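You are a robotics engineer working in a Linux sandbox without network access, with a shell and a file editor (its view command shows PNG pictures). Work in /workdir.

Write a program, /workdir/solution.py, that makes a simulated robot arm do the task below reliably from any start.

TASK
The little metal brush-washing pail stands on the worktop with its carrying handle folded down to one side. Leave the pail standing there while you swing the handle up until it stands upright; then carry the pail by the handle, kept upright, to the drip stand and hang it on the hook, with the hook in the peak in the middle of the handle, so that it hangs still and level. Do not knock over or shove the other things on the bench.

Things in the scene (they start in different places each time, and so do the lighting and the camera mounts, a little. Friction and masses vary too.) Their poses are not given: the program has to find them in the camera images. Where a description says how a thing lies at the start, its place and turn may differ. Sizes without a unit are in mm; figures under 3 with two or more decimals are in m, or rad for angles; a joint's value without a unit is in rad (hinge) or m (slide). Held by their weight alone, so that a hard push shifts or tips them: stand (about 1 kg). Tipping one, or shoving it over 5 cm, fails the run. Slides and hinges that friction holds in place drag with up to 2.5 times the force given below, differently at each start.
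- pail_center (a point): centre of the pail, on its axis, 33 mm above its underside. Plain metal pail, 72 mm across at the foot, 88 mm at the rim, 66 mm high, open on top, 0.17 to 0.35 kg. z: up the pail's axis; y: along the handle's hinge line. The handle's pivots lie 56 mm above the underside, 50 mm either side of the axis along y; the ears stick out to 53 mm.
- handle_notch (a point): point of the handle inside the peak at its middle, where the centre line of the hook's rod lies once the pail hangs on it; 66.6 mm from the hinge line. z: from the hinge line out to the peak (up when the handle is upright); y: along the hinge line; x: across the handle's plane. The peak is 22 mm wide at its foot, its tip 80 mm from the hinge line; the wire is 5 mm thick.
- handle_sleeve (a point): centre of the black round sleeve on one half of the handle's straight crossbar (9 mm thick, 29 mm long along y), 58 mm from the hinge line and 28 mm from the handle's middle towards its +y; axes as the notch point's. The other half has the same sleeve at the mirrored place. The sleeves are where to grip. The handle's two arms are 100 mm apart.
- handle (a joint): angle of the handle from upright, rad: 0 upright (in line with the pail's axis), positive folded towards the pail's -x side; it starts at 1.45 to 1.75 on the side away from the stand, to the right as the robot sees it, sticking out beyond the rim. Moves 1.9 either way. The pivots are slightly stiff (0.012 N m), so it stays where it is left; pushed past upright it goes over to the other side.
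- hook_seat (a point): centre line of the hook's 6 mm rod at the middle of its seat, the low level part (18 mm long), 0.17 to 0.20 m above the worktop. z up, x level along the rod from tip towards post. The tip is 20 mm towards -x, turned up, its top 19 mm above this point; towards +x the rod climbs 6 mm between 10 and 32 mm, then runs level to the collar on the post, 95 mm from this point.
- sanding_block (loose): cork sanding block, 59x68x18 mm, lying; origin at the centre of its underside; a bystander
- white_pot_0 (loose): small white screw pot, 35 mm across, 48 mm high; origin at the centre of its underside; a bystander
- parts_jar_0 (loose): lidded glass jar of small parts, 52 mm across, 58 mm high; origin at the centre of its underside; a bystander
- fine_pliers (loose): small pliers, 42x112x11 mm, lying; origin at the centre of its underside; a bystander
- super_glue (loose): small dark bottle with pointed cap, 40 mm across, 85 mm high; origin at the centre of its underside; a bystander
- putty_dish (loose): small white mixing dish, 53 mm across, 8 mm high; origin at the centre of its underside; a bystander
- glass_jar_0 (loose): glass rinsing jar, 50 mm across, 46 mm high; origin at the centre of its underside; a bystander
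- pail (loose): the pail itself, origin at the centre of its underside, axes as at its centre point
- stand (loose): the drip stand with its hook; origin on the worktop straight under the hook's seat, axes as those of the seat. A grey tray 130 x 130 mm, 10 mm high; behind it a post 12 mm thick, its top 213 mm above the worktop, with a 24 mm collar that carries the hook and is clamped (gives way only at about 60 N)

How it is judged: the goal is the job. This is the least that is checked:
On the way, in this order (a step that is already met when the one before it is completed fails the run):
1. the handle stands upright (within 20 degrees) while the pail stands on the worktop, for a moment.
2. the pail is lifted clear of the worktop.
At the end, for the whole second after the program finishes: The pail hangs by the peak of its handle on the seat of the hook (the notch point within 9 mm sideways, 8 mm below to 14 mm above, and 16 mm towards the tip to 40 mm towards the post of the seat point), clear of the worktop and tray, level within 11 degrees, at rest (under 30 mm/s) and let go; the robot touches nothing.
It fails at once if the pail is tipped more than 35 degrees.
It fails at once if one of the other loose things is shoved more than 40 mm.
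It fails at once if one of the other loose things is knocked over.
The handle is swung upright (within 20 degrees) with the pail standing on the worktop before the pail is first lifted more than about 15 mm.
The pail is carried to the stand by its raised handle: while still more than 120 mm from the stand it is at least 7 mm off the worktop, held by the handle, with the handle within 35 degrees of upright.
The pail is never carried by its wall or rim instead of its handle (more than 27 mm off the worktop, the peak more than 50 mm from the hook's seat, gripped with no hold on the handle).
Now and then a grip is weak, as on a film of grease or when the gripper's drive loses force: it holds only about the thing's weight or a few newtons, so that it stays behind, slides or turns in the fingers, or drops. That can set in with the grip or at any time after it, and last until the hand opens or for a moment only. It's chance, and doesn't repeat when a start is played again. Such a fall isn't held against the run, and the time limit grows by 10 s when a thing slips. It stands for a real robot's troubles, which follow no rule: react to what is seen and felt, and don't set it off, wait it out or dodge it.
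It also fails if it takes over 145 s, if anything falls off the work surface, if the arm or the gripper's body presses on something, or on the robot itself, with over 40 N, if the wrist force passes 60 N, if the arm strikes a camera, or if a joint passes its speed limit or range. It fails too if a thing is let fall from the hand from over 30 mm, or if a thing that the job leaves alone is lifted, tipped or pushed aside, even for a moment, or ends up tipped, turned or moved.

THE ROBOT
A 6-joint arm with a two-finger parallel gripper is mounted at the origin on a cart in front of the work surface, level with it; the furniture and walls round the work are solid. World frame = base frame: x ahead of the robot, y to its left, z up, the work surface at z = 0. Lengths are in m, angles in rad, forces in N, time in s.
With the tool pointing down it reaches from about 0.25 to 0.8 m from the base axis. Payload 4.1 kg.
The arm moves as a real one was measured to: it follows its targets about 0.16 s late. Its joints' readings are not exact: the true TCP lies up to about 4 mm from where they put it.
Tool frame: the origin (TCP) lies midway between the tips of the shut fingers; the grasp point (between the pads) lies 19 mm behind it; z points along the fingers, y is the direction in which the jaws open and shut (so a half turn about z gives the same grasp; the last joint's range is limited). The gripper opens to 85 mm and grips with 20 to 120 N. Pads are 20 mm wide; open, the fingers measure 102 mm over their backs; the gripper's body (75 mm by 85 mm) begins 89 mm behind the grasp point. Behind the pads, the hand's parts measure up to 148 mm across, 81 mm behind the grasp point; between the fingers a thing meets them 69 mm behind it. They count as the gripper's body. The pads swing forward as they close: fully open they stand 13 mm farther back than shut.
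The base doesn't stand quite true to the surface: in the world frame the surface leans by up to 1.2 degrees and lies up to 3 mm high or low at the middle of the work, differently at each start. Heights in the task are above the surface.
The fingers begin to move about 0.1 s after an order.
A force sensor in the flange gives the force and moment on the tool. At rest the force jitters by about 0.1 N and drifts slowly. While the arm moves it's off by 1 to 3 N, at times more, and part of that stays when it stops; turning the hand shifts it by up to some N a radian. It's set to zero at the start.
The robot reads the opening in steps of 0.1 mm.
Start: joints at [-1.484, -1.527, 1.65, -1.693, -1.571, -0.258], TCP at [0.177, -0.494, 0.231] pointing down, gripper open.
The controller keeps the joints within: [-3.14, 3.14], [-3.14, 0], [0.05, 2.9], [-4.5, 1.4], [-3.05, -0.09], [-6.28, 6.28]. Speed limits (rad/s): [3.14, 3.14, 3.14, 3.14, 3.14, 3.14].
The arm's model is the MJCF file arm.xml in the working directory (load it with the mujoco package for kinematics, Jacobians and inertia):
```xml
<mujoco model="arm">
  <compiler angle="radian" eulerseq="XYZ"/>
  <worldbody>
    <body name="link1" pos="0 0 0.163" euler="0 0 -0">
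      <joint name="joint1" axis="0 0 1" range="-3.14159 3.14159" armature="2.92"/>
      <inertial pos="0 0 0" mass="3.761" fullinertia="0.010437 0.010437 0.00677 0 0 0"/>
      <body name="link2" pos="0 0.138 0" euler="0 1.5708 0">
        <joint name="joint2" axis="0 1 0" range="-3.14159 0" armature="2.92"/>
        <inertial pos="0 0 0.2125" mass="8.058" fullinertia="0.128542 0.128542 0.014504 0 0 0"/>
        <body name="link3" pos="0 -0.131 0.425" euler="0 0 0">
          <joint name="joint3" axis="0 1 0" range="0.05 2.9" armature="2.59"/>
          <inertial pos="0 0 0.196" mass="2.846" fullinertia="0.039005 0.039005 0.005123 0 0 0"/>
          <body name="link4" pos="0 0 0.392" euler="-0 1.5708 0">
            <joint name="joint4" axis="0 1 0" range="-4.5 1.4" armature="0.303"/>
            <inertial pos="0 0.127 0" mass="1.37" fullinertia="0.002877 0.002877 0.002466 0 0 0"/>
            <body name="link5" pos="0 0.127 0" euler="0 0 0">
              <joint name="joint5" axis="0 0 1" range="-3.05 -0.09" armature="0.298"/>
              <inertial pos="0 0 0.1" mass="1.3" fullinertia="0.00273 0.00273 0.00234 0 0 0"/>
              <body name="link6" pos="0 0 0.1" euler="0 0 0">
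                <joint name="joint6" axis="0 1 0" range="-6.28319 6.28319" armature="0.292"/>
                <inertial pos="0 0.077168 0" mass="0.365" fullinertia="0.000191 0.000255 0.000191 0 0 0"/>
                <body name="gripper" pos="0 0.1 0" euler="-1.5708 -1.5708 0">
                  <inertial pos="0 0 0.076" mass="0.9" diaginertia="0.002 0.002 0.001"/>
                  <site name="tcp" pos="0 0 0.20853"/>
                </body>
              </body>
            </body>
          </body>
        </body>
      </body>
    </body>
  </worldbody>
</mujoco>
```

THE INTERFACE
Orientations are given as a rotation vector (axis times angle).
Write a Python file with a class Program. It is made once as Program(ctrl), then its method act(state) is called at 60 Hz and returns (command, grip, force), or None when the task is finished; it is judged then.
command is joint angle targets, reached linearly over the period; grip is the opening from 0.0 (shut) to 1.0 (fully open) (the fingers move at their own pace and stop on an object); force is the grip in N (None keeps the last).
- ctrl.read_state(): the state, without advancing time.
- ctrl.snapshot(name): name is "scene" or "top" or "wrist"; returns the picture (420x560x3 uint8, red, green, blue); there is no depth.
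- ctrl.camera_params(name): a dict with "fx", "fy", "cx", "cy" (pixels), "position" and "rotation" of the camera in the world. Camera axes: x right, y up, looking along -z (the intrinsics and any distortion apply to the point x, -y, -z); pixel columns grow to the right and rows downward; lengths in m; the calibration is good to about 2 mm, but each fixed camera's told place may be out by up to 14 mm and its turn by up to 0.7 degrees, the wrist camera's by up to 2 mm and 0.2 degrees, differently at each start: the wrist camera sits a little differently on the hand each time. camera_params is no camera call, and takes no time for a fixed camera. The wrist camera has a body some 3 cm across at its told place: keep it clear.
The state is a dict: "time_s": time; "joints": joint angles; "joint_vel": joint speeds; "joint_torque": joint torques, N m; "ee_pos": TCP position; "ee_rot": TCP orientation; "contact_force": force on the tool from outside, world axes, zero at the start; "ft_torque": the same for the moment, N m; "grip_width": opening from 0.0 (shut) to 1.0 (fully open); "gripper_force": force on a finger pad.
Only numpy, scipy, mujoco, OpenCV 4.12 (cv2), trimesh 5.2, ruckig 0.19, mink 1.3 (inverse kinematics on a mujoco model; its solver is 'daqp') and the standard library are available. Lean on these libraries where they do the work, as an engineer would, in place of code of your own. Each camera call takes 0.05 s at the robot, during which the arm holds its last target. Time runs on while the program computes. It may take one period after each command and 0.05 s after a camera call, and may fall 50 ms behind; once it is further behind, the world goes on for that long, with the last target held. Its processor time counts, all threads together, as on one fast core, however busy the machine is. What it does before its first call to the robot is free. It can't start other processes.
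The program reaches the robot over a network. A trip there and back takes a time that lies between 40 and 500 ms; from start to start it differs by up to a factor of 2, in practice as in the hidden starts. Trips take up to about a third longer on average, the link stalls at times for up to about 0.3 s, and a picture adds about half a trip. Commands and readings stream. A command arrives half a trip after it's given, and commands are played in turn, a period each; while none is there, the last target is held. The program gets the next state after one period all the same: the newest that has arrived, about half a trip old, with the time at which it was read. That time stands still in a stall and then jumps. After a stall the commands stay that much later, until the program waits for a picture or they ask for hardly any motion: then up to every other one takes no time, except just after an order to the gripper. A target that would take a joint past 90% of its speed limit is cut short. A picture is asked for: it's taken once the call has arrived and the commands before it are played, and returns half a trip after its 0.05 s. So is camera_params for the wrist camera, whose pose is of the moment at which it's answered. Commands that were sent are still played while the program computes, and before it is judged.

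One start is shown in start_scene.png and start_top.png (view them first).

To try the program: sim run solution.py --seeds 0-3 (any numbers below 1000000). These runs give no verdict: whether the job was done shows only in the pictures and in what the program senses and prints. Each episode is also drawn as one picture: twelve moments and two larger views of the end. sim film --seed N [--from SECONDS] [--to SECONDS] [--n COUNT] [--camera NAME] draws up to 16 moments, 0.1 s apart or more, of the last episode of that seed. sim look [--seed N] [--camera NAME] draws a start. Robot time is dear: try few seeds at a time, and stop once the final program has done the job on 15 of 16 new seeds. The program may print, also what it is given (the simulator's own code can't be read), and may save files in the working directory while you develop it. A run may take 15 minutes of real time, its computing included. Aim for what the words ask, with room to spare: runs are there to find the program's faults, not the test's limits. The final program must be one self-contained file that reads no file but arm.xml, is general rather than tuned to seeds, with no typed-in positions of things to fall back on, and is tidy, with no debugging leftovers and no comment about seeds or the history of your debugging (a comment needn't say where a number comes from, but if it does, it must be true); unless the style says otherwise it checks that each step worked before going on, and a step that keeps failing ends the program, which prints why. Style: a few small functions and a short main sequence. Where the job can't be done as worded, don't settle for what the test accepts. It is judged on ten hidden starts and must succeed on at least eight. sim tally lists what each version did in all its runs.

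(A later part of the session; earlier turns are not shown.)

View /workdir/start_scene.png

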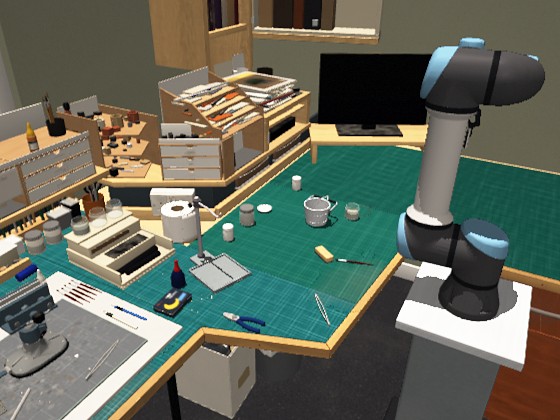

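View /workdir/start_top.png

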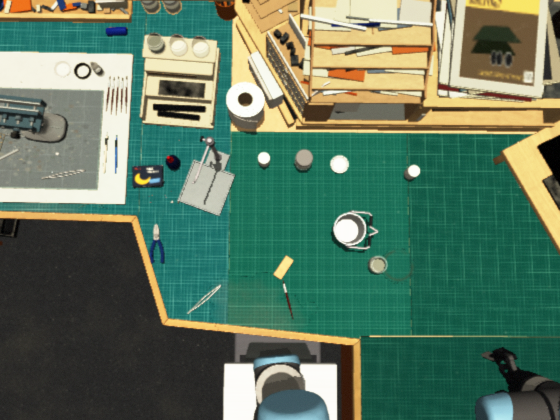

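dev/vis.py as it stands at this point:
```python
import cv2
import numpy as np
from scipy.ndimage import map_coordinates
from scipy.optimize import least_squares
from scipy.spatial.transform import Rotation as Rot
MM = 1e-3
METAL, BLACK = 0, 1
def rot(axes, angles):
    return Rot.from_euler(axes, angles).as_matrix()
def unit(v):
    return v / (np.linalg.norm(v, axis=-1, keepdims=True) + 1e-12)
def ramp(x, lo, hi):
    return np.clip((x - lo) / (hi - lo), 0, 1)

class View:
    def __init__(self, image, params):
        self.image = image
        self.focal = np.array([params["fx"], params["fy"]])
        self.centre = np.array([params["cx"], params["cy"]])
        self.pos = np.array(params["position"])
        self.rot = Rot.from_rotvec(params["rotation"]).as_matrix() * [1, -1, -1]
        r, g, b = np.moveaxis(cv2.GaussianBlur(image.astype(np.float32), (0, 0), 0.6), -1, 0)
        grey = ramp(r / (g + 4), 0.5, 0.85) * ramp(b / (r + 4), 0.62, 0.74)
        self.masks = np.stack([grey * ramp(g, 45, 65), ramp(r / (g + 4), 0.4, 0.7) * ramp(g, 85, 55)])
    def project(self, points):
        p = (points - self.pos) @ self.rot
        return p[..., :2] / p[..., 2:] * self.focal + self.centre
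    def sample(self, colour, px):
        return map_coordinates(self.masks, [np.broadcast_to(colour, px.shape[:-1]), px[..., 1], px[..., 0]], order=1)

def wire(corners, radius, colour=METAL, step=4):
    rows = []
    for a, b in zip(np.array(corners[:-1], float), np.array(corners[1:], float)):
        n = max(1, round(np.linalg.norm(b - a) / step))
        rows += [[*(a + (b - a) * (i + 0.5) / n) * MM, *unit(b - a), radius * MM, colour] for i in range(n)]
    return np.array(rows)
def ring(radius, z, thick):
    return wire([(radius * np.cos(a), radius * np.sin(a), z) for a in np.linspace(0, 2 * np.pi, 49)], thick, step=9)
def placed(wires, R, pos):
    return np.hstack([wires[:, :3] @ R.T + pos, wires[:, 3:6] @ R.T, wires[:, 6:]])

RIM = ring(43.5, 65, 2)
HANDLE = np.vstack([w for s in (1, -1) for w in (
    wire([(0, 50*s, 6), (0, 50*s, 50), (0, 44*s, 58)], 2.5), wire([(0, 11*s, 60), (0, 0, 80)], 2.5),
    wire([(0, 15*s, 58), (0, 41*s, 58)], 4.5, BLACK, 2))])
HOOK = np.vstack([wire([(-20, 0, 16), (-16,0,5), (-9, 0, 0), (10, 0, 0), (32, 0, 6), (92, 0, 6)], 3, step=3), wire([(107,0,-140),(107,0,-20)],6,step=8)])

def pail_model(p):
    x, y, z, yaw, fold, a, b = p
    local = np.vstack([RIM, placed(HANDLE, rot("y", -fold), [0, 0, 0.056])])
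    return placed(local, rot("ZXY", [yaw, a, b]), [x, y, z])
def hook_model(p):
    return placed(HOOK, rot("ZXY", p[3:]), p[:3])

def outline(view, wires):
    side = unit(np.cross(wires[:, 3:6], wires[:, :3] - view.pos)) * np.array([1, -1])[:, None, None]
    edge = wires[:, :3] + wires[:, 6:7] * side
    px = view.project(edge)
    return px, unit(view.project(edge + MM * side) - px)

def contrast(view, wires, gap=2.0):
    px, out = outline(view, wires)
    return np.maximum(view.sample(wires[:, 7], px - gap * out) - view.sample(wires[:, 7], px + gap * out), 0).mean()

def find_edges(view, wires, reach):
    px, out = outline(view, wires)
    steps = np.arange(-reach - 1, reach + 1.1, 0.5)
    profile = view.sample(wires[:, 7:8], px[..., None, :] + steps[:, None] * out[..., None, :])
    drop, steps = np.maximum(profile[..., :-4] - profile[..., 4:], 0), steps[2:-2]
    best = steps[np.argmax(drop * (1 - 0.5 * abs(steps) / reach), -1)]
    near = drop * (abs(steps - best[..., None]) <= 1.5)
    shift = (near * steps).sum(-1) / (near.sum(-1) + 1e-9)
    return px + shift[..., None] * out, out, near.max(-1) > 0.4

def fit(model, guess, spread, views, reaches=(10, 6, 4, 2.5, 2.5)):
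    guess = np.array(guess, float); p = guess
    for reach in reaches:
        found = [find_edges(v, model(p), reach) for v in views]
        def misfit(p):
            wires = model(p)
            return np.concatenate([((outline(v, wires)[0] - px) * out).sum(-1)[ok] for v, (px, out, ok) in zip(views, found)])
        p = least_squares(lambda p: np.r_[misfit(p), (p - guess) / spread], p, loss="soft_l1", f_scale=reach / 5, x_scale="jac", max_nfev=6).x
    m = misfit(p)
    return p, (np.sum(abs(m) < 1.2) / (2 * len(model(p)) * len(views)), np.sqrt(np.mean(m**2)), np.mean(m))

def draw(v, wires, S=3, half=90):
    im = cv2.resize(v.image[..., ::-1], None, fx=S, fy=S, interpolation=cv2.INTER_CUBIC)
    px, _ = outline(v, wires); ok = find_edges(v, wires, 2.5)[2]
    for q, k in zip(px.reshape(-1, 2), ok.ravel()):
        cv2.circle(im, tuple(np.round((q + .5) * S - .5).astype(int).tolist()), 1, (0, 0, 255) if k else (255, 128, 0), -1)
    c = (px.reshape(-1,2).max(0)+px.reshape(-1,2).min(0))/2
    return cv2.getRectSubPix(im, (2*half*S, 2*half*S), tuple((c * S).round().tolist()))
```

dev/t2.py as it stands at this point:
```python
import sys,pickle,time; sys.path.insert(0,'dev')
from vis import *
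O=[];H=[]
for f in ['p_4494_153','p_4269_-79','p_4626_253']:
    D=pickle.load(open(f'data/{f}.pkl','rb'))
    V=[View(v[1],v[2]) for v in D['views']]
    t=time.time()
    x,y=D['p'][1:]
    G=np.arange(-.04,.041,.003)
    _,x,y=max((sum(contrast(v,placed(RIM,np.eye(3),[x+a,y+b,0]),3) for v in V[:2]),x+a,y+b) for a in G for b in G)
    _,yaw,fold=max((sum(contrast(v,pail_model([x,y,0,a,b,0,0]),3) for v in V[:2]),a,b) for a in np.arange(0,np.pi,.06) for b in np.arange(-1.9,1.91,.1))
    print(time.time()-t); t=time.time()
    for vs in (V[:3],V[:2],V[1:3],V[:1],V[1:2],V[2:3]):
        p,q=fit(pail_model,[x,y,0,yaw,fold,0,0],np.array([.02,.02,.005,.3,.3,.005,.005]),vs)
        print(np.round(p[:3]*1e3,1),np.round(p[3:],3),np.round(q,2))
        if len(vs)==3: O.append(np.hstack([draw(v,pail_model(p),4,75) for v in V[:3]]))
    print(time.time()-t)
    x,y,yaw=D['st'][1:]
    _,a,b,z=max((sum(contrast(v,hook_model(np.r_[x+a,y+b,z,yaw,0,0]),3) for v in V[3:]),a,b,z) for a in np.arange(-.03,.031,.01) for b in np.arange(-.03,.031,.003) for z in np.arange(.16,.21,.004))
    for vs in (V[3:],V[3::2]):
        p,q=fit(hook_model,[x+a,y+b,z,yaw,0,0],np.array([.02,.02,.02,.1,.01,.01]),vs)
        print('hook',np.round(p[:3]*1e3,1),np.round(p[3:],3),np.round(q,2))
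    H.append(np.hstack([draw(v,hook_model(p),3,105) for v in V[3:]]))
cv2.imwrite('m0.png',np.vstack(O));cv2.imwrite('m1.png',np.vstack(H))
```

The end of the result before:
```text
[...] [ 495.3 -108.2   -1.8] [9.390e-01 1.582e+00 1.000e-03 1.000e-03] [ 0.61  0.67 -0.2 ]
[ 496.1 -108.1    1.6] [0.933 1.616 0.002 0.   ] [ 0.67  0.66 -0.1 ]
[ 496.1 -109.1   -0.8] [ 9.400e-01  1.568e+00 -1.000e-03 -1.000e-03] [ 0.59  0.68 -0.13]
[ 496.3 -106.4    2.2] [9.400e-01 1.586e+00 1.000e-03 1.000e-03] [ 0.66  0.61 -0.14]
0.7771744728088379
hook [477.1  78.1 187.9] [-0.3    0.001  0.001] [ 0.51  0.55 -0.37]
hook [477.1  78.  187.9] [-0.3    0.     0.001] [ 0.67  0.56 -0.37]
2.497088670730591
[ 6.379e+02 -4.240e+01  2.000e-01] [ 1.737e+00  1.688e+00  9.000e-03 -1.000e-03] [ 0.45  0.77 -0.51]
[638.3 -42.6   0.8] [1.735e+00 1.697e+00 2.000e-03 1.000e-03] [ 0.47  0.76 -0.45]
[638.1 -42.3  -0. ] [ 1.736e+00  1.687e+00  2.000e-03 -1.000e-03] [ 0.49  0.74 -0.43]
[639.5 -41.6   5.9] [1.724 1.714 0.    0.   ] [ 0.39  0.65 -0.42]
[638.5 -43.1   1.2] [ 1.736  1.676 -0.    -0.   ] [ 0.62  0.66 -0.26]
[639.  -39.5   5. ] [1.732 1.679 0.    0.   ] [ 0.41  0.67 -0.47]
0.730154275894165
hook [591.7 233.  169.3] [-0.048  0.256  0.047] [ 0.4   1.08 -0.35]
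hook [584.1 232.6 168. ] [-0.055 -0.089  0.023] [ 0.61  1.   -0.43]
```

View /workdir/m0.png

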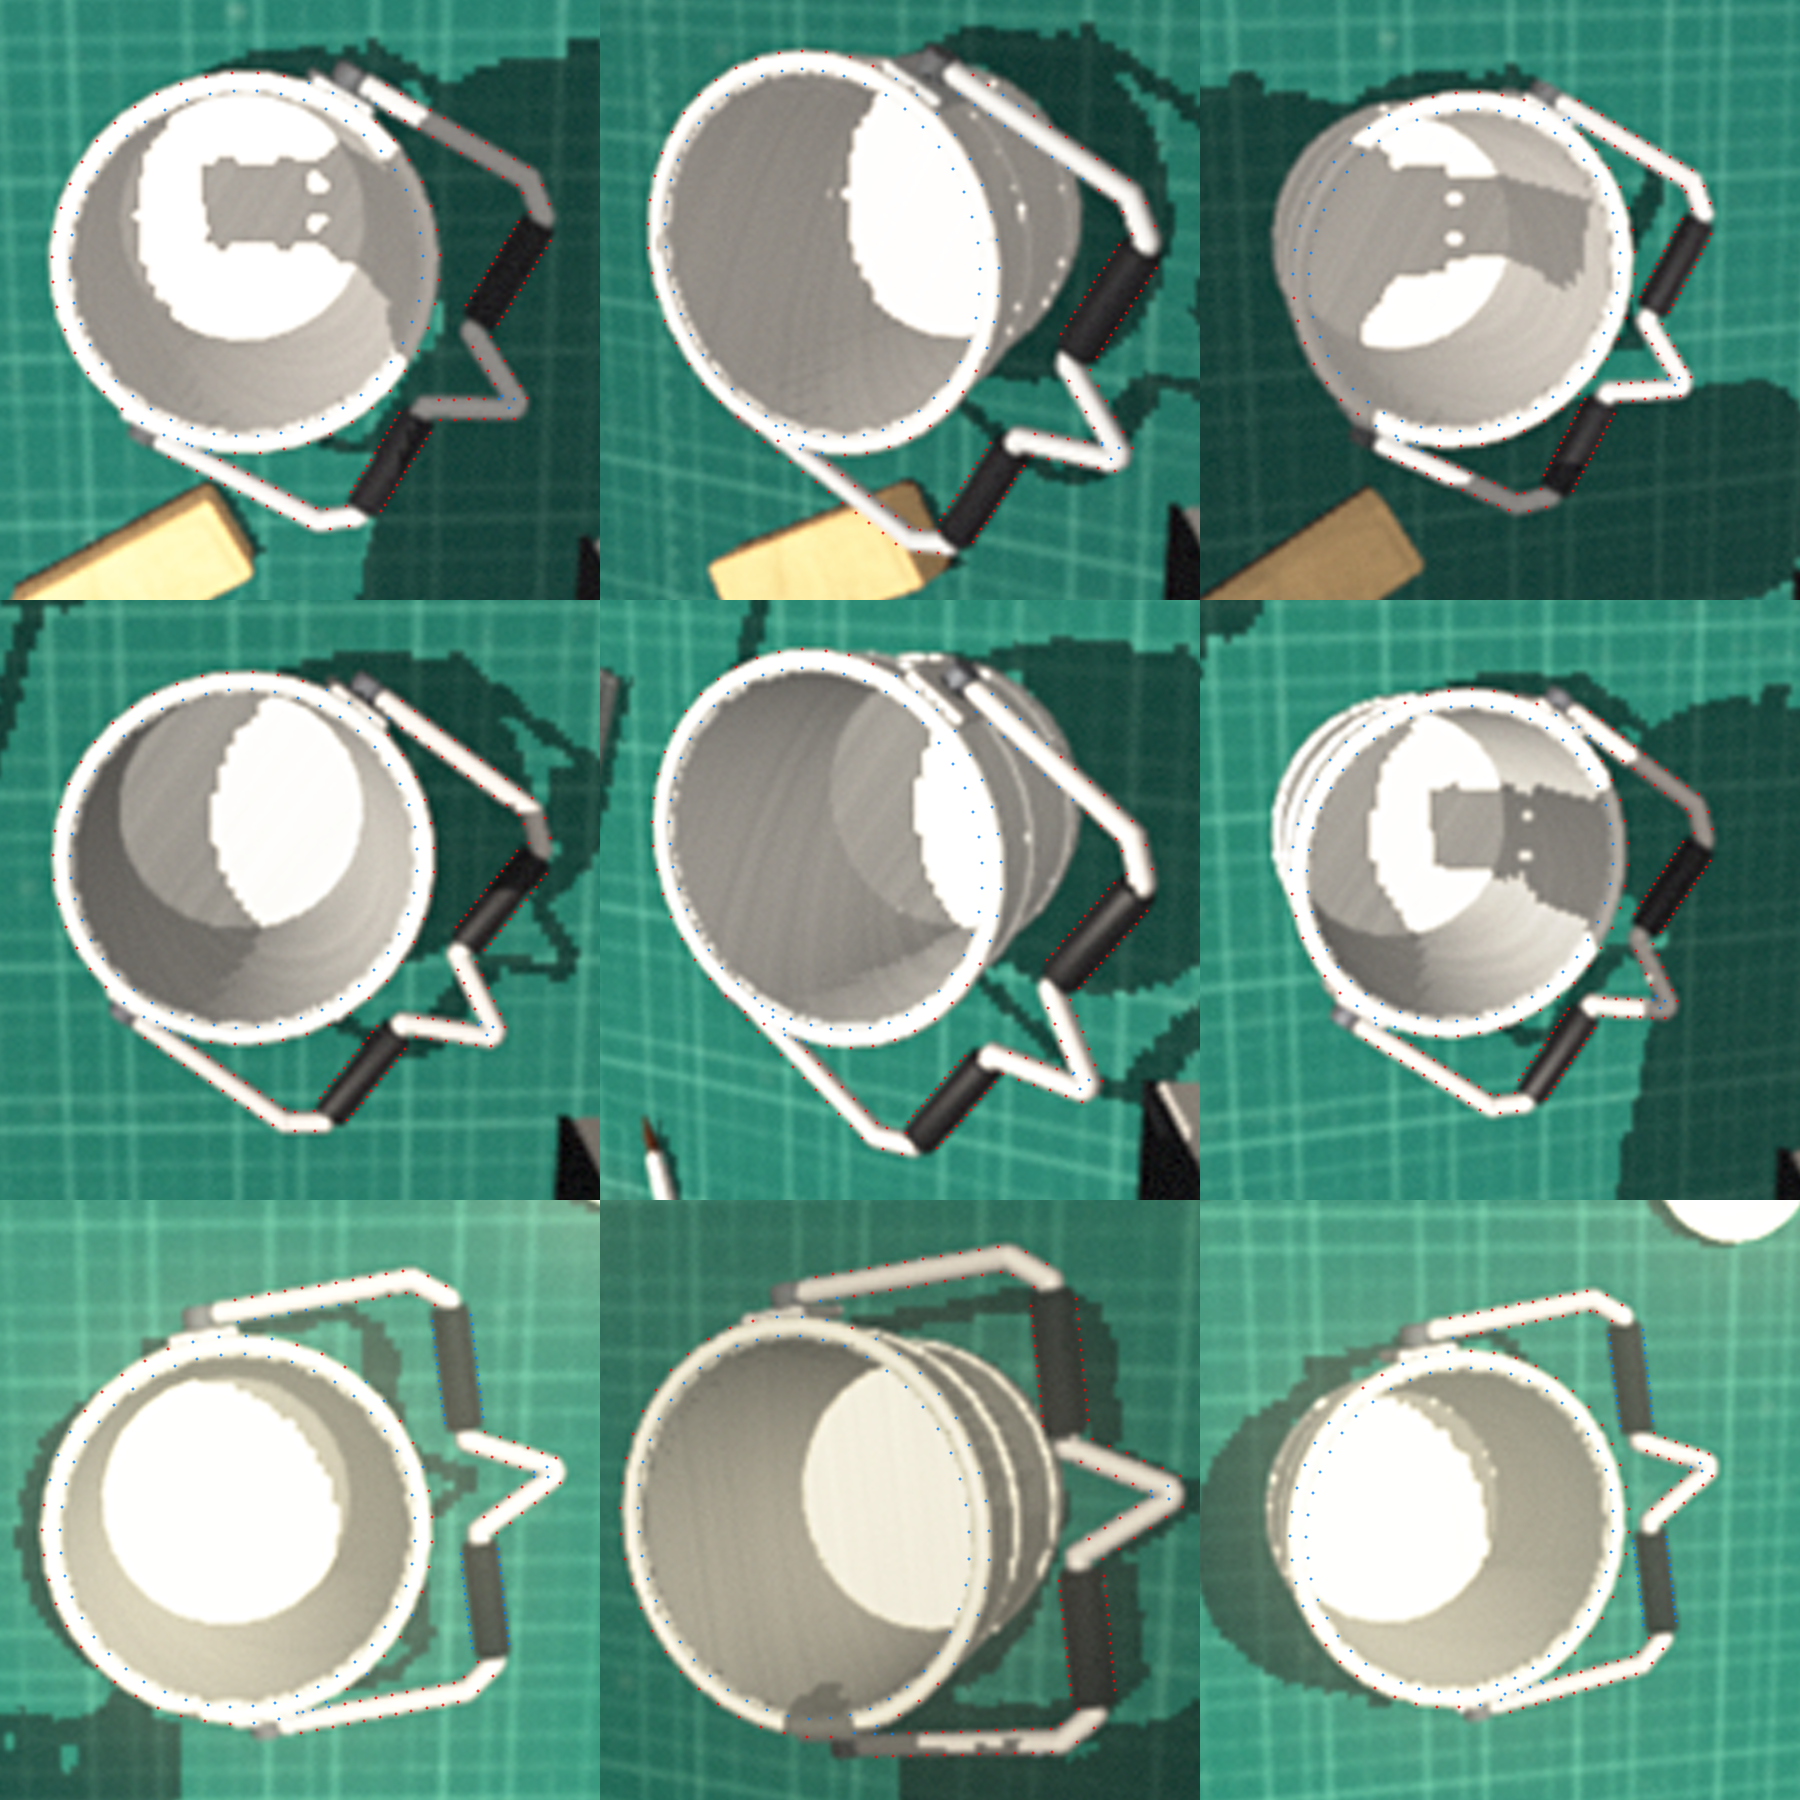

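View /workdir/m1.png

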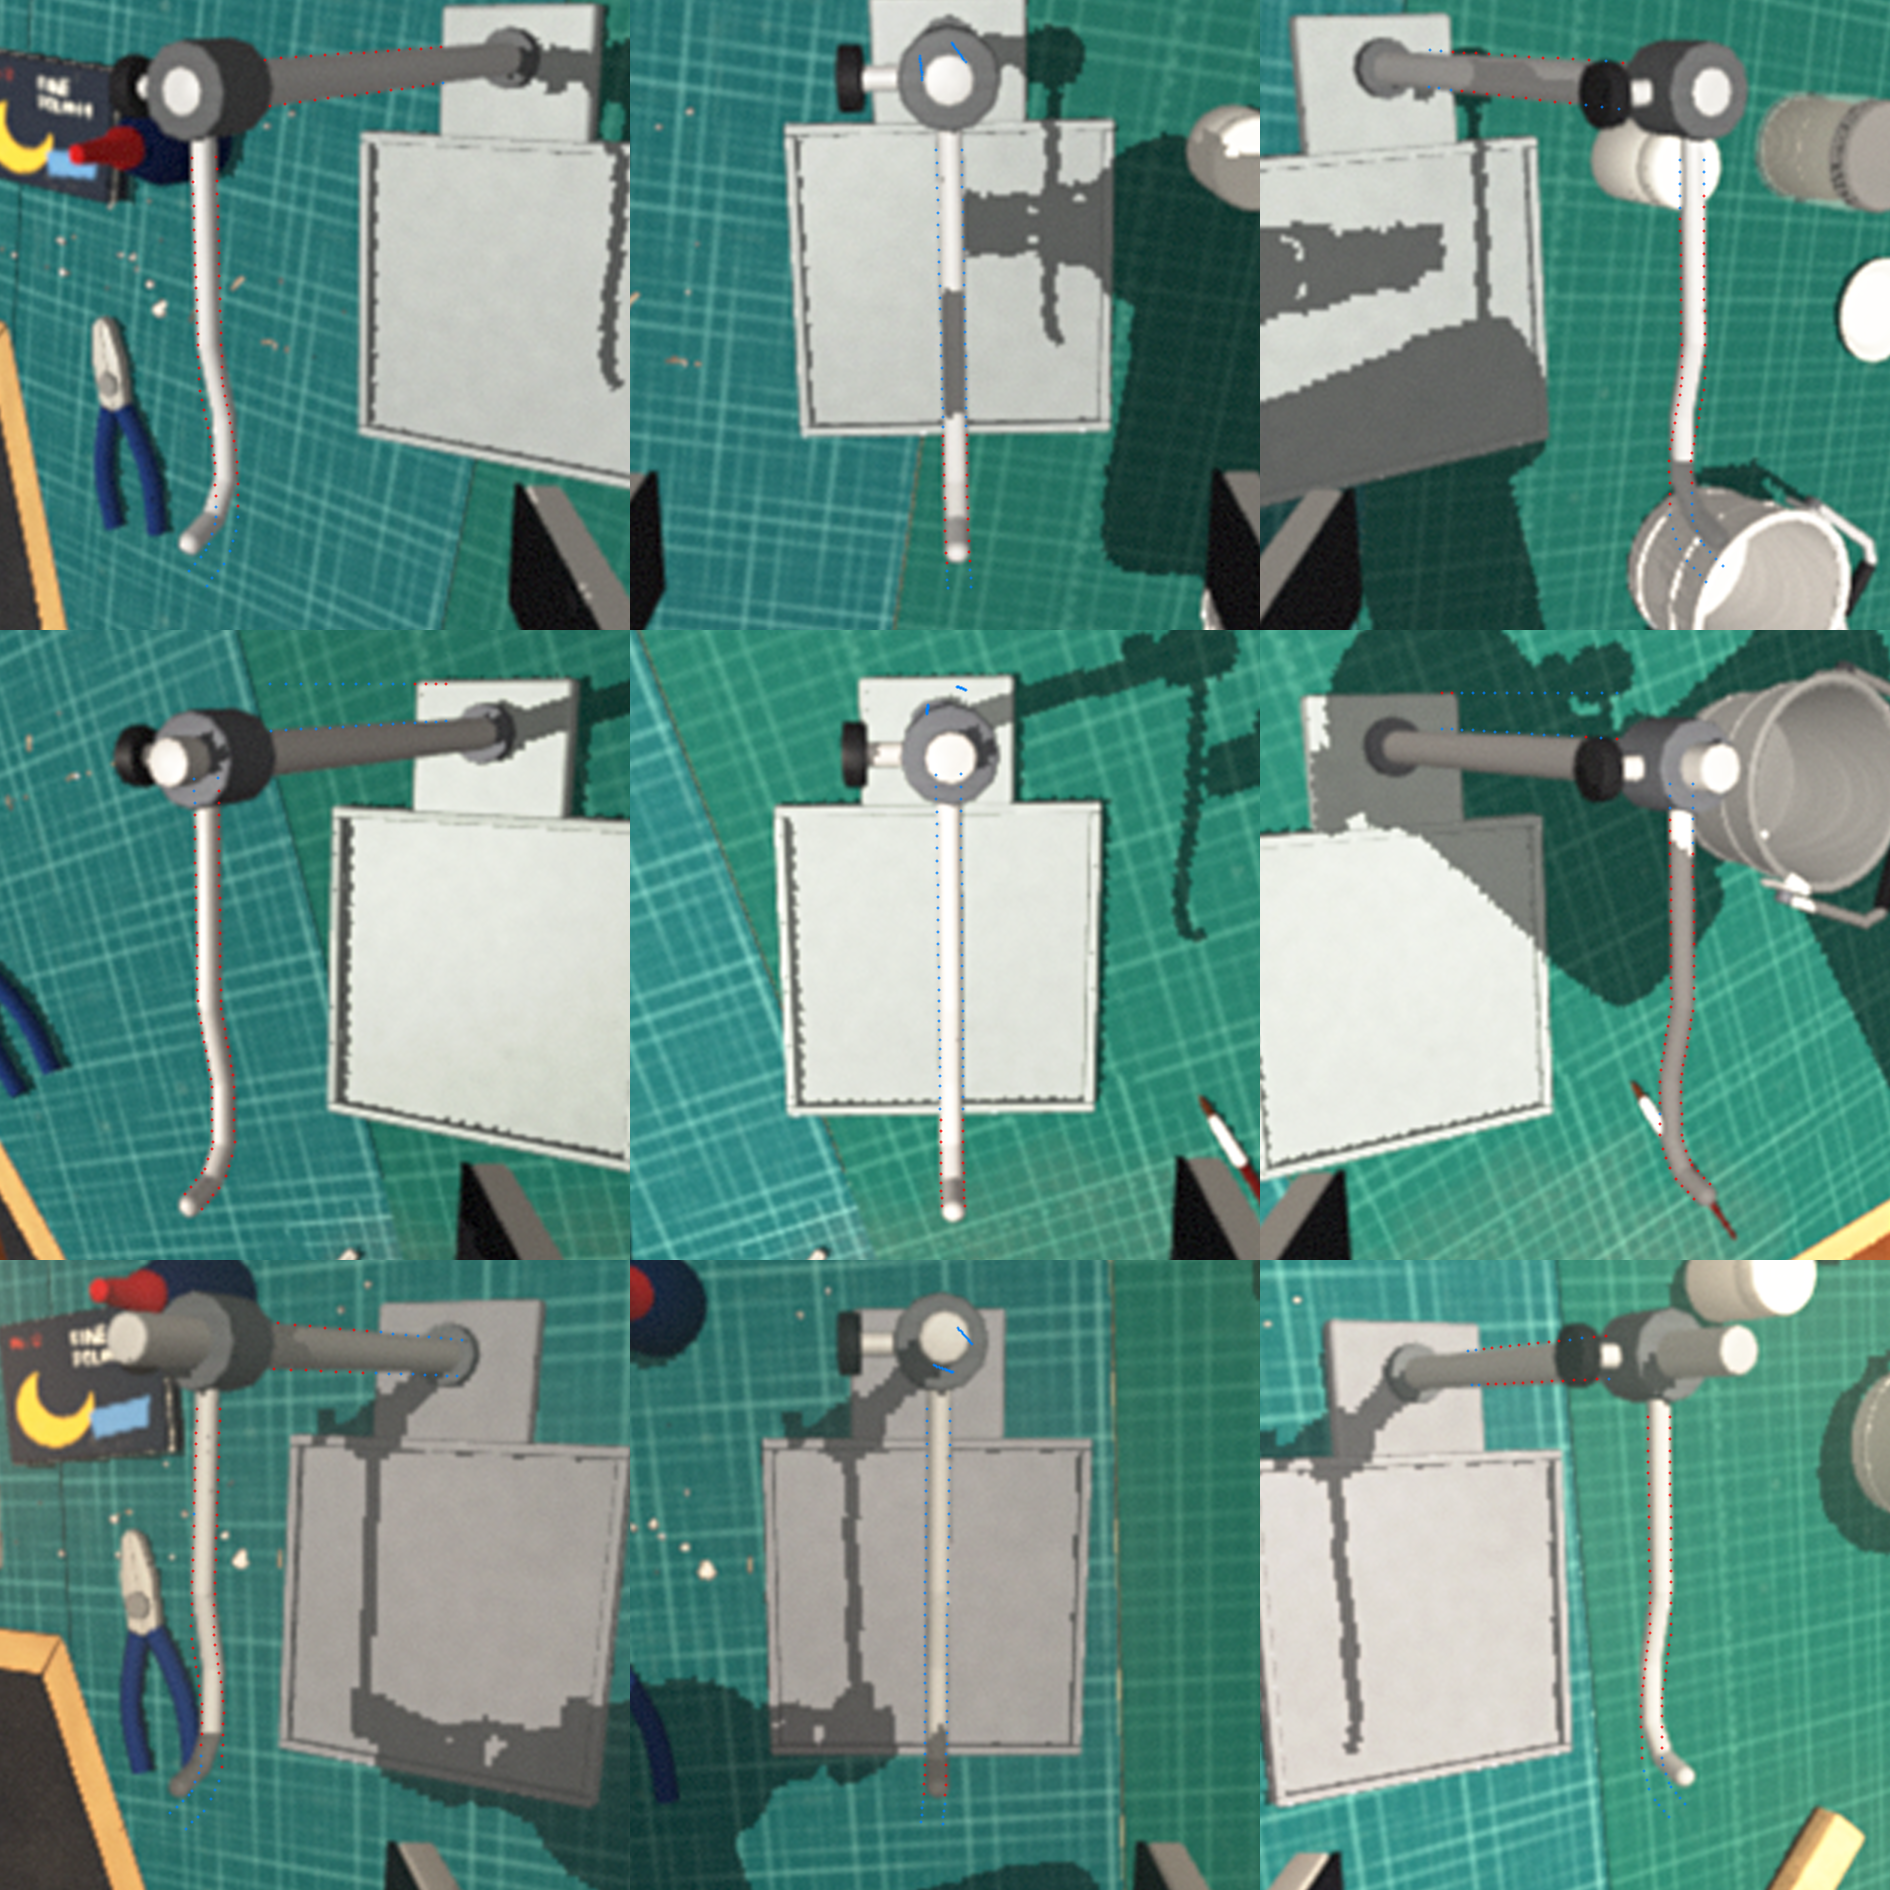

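```bash
cd /workdir; python - <<'E'
import re
s=open('dev/vis.py').read()
s=s.replace("ramp(r / (g + 4), 0.4, 0.7) * ramp(g, 85, 55)","ramp(r / (g + 4), 0.45, 0.75) * ramp(g, 125, 65)")
s=s.replace('''p = least_squares(lambda p: np.r_[misfit(p), (p - guess) / spread], p, loss="soft_l1", f_scale=reach / 5, x_scale="jac", max_nfev=6).x''',
'''p = least_squares(lambda p: np.r_[np.arctan(misfit(p) * 3 / reach) * reach / 6, (p - guess) / spread], p, x_scale="jac", max_nfev=6).x''')
s=s.replace("(92, 0, 6)","(80, 0, 6)").replace("(107,0,-140),(107,0,-20)","(95,0,-140),(95,0,-20)")
open('dev/vis.py','w').write(s)
E
cat > dev/t3.py <<'E'
import sys,pickle,time; sys.path.insert(0,'dev')
from vis import *
import vis
def wn(c,r,ns,col=0):
    rows=[]
    for a,b,n in zip(np.array(c[:-1],float),np.array(c[1:],float),ns):
        rows += [[*(a + (b - a) * (i + 0.5) / n) * MM, *unit(b - a), r * MM, col] for i in range(n)]
    return np.array(rows)
def pm(p):
    rr,za,yb,zp,yp,w,ya=p[7:]
    H=np.vstack([x for s in (1,-1) for x in (wn([(0,ya*s,6),(0,ya*s,za),(0,yb*s,58)],w,[10,3]),wn([(0,yp*s,58),(0,0,zp)],w,[6])[1:],wire([(0, 15*s, 58), (0, 41*s, 58)], 4.5, BLACK, 2))])
    local=np.vstack([ring(rr,66,2),placed(H, rot("y", -p[4]), [0, 0, 0.056])])
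    return placed(local, rot("ZXY", [p[3],p[5],p[6]]), p[:3])
def hm(p):
    x1,z1,px,r,x2=p[6:]
    W=np.vstack([wn([(x2,0,16),(x1,0,z1),(-9,0,0),(10,0,0),(32,0,6),(80,0,6)],r,[5,4,6,7,15]),wn([(px,0,-140),(px,0,-20)],6,[14])])
    return placed(W,rot("ZXY",p[3:6]),p[:3])
H=[]
for f,p0,h0 in zip(['p_4494_153','p_4269_-79','p_4626_253'],[[.539,-.02,.003,1.05,1.667],[.495,-.108,-.001,.938,1.59],[.638,-.0424,0,1.737,1.69]],[[.662,.145,.199,.176],[.477,.078,.188,-.3],[.598,.233,.17,-.05]]):
    D=pickle.load(open(f'data/{f}.pkl','rb'))
    V=[View(v[1],v[2]) for v in D['views']]
    p,q=fit(pm,p0+[0,0,43.5,50,44,80,11,2.5,50],np.array([.02,.02,.005,.3,.3,.005,.005]+[5]*7),V[:3])
    print(np.round(p[:3]*1e3,1),np.round(p[3:7],3),p[7:].round(1),np.round(q,2))
    p,q=fit(hm,h0+[0,0,-16,5,95,3,-20],np.array([.02,.02,.02,.1,.01,.01,5,5,5,1,5]),V[3:])
    print('hook',np.round(p[:3]*1e3,1),np.round(p[3:6],3),p[6:].round(1),np.round(q,2))
    H.append(np.hstack([draw(v,hm(p),3,105) for v in V[3:]]))
cv2.imwrite('m1.png',np.vstack(H))
E
python dev/t3.py
```

View /workdir/m1.png

```text
[ 5.394e+02 -2.010e+01  5.000e-01] [ 1.054  1.627  0.002 -0.   ] [44.5 50.  44.2 80.  11.2  3.1 50.3] [0.66 0.52 0.1 ]
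hook [662.4 144.6 199.9] [0.174 0.003 0.001] [-16.9   5.6  95.2   3.3 -20.6] [ 0.63  0.38 -0.03]
[ 495.1 -108.1   -4. ] [ 0.94   1.547  0.    -0.   ] [44.3 50.1 44.1 79.7 11.2  3.1 50.2] [0.67 0.52 0.18]
hook [477.3  78.  188. ] [-0.3    0.002  0.003] [-16.9   6.   95.1   3.3 -20.4] [ 0.66  0.4  -0.04]
[638.  -42.1  -3.1] [ 1.738e+00  1.631e+00  1.000e-03 -0.000e+00] [44.6 50.  44.3 80.  11.3  3.2 50.3] [0.62 0.44 0.12]
hook [595.8 232.1 167.7] [-0.05  -0.001  0.01 ] [-16.7   6.4  94.8   3.4 -20.4] [ 0.58  0.51 -0.06]
```

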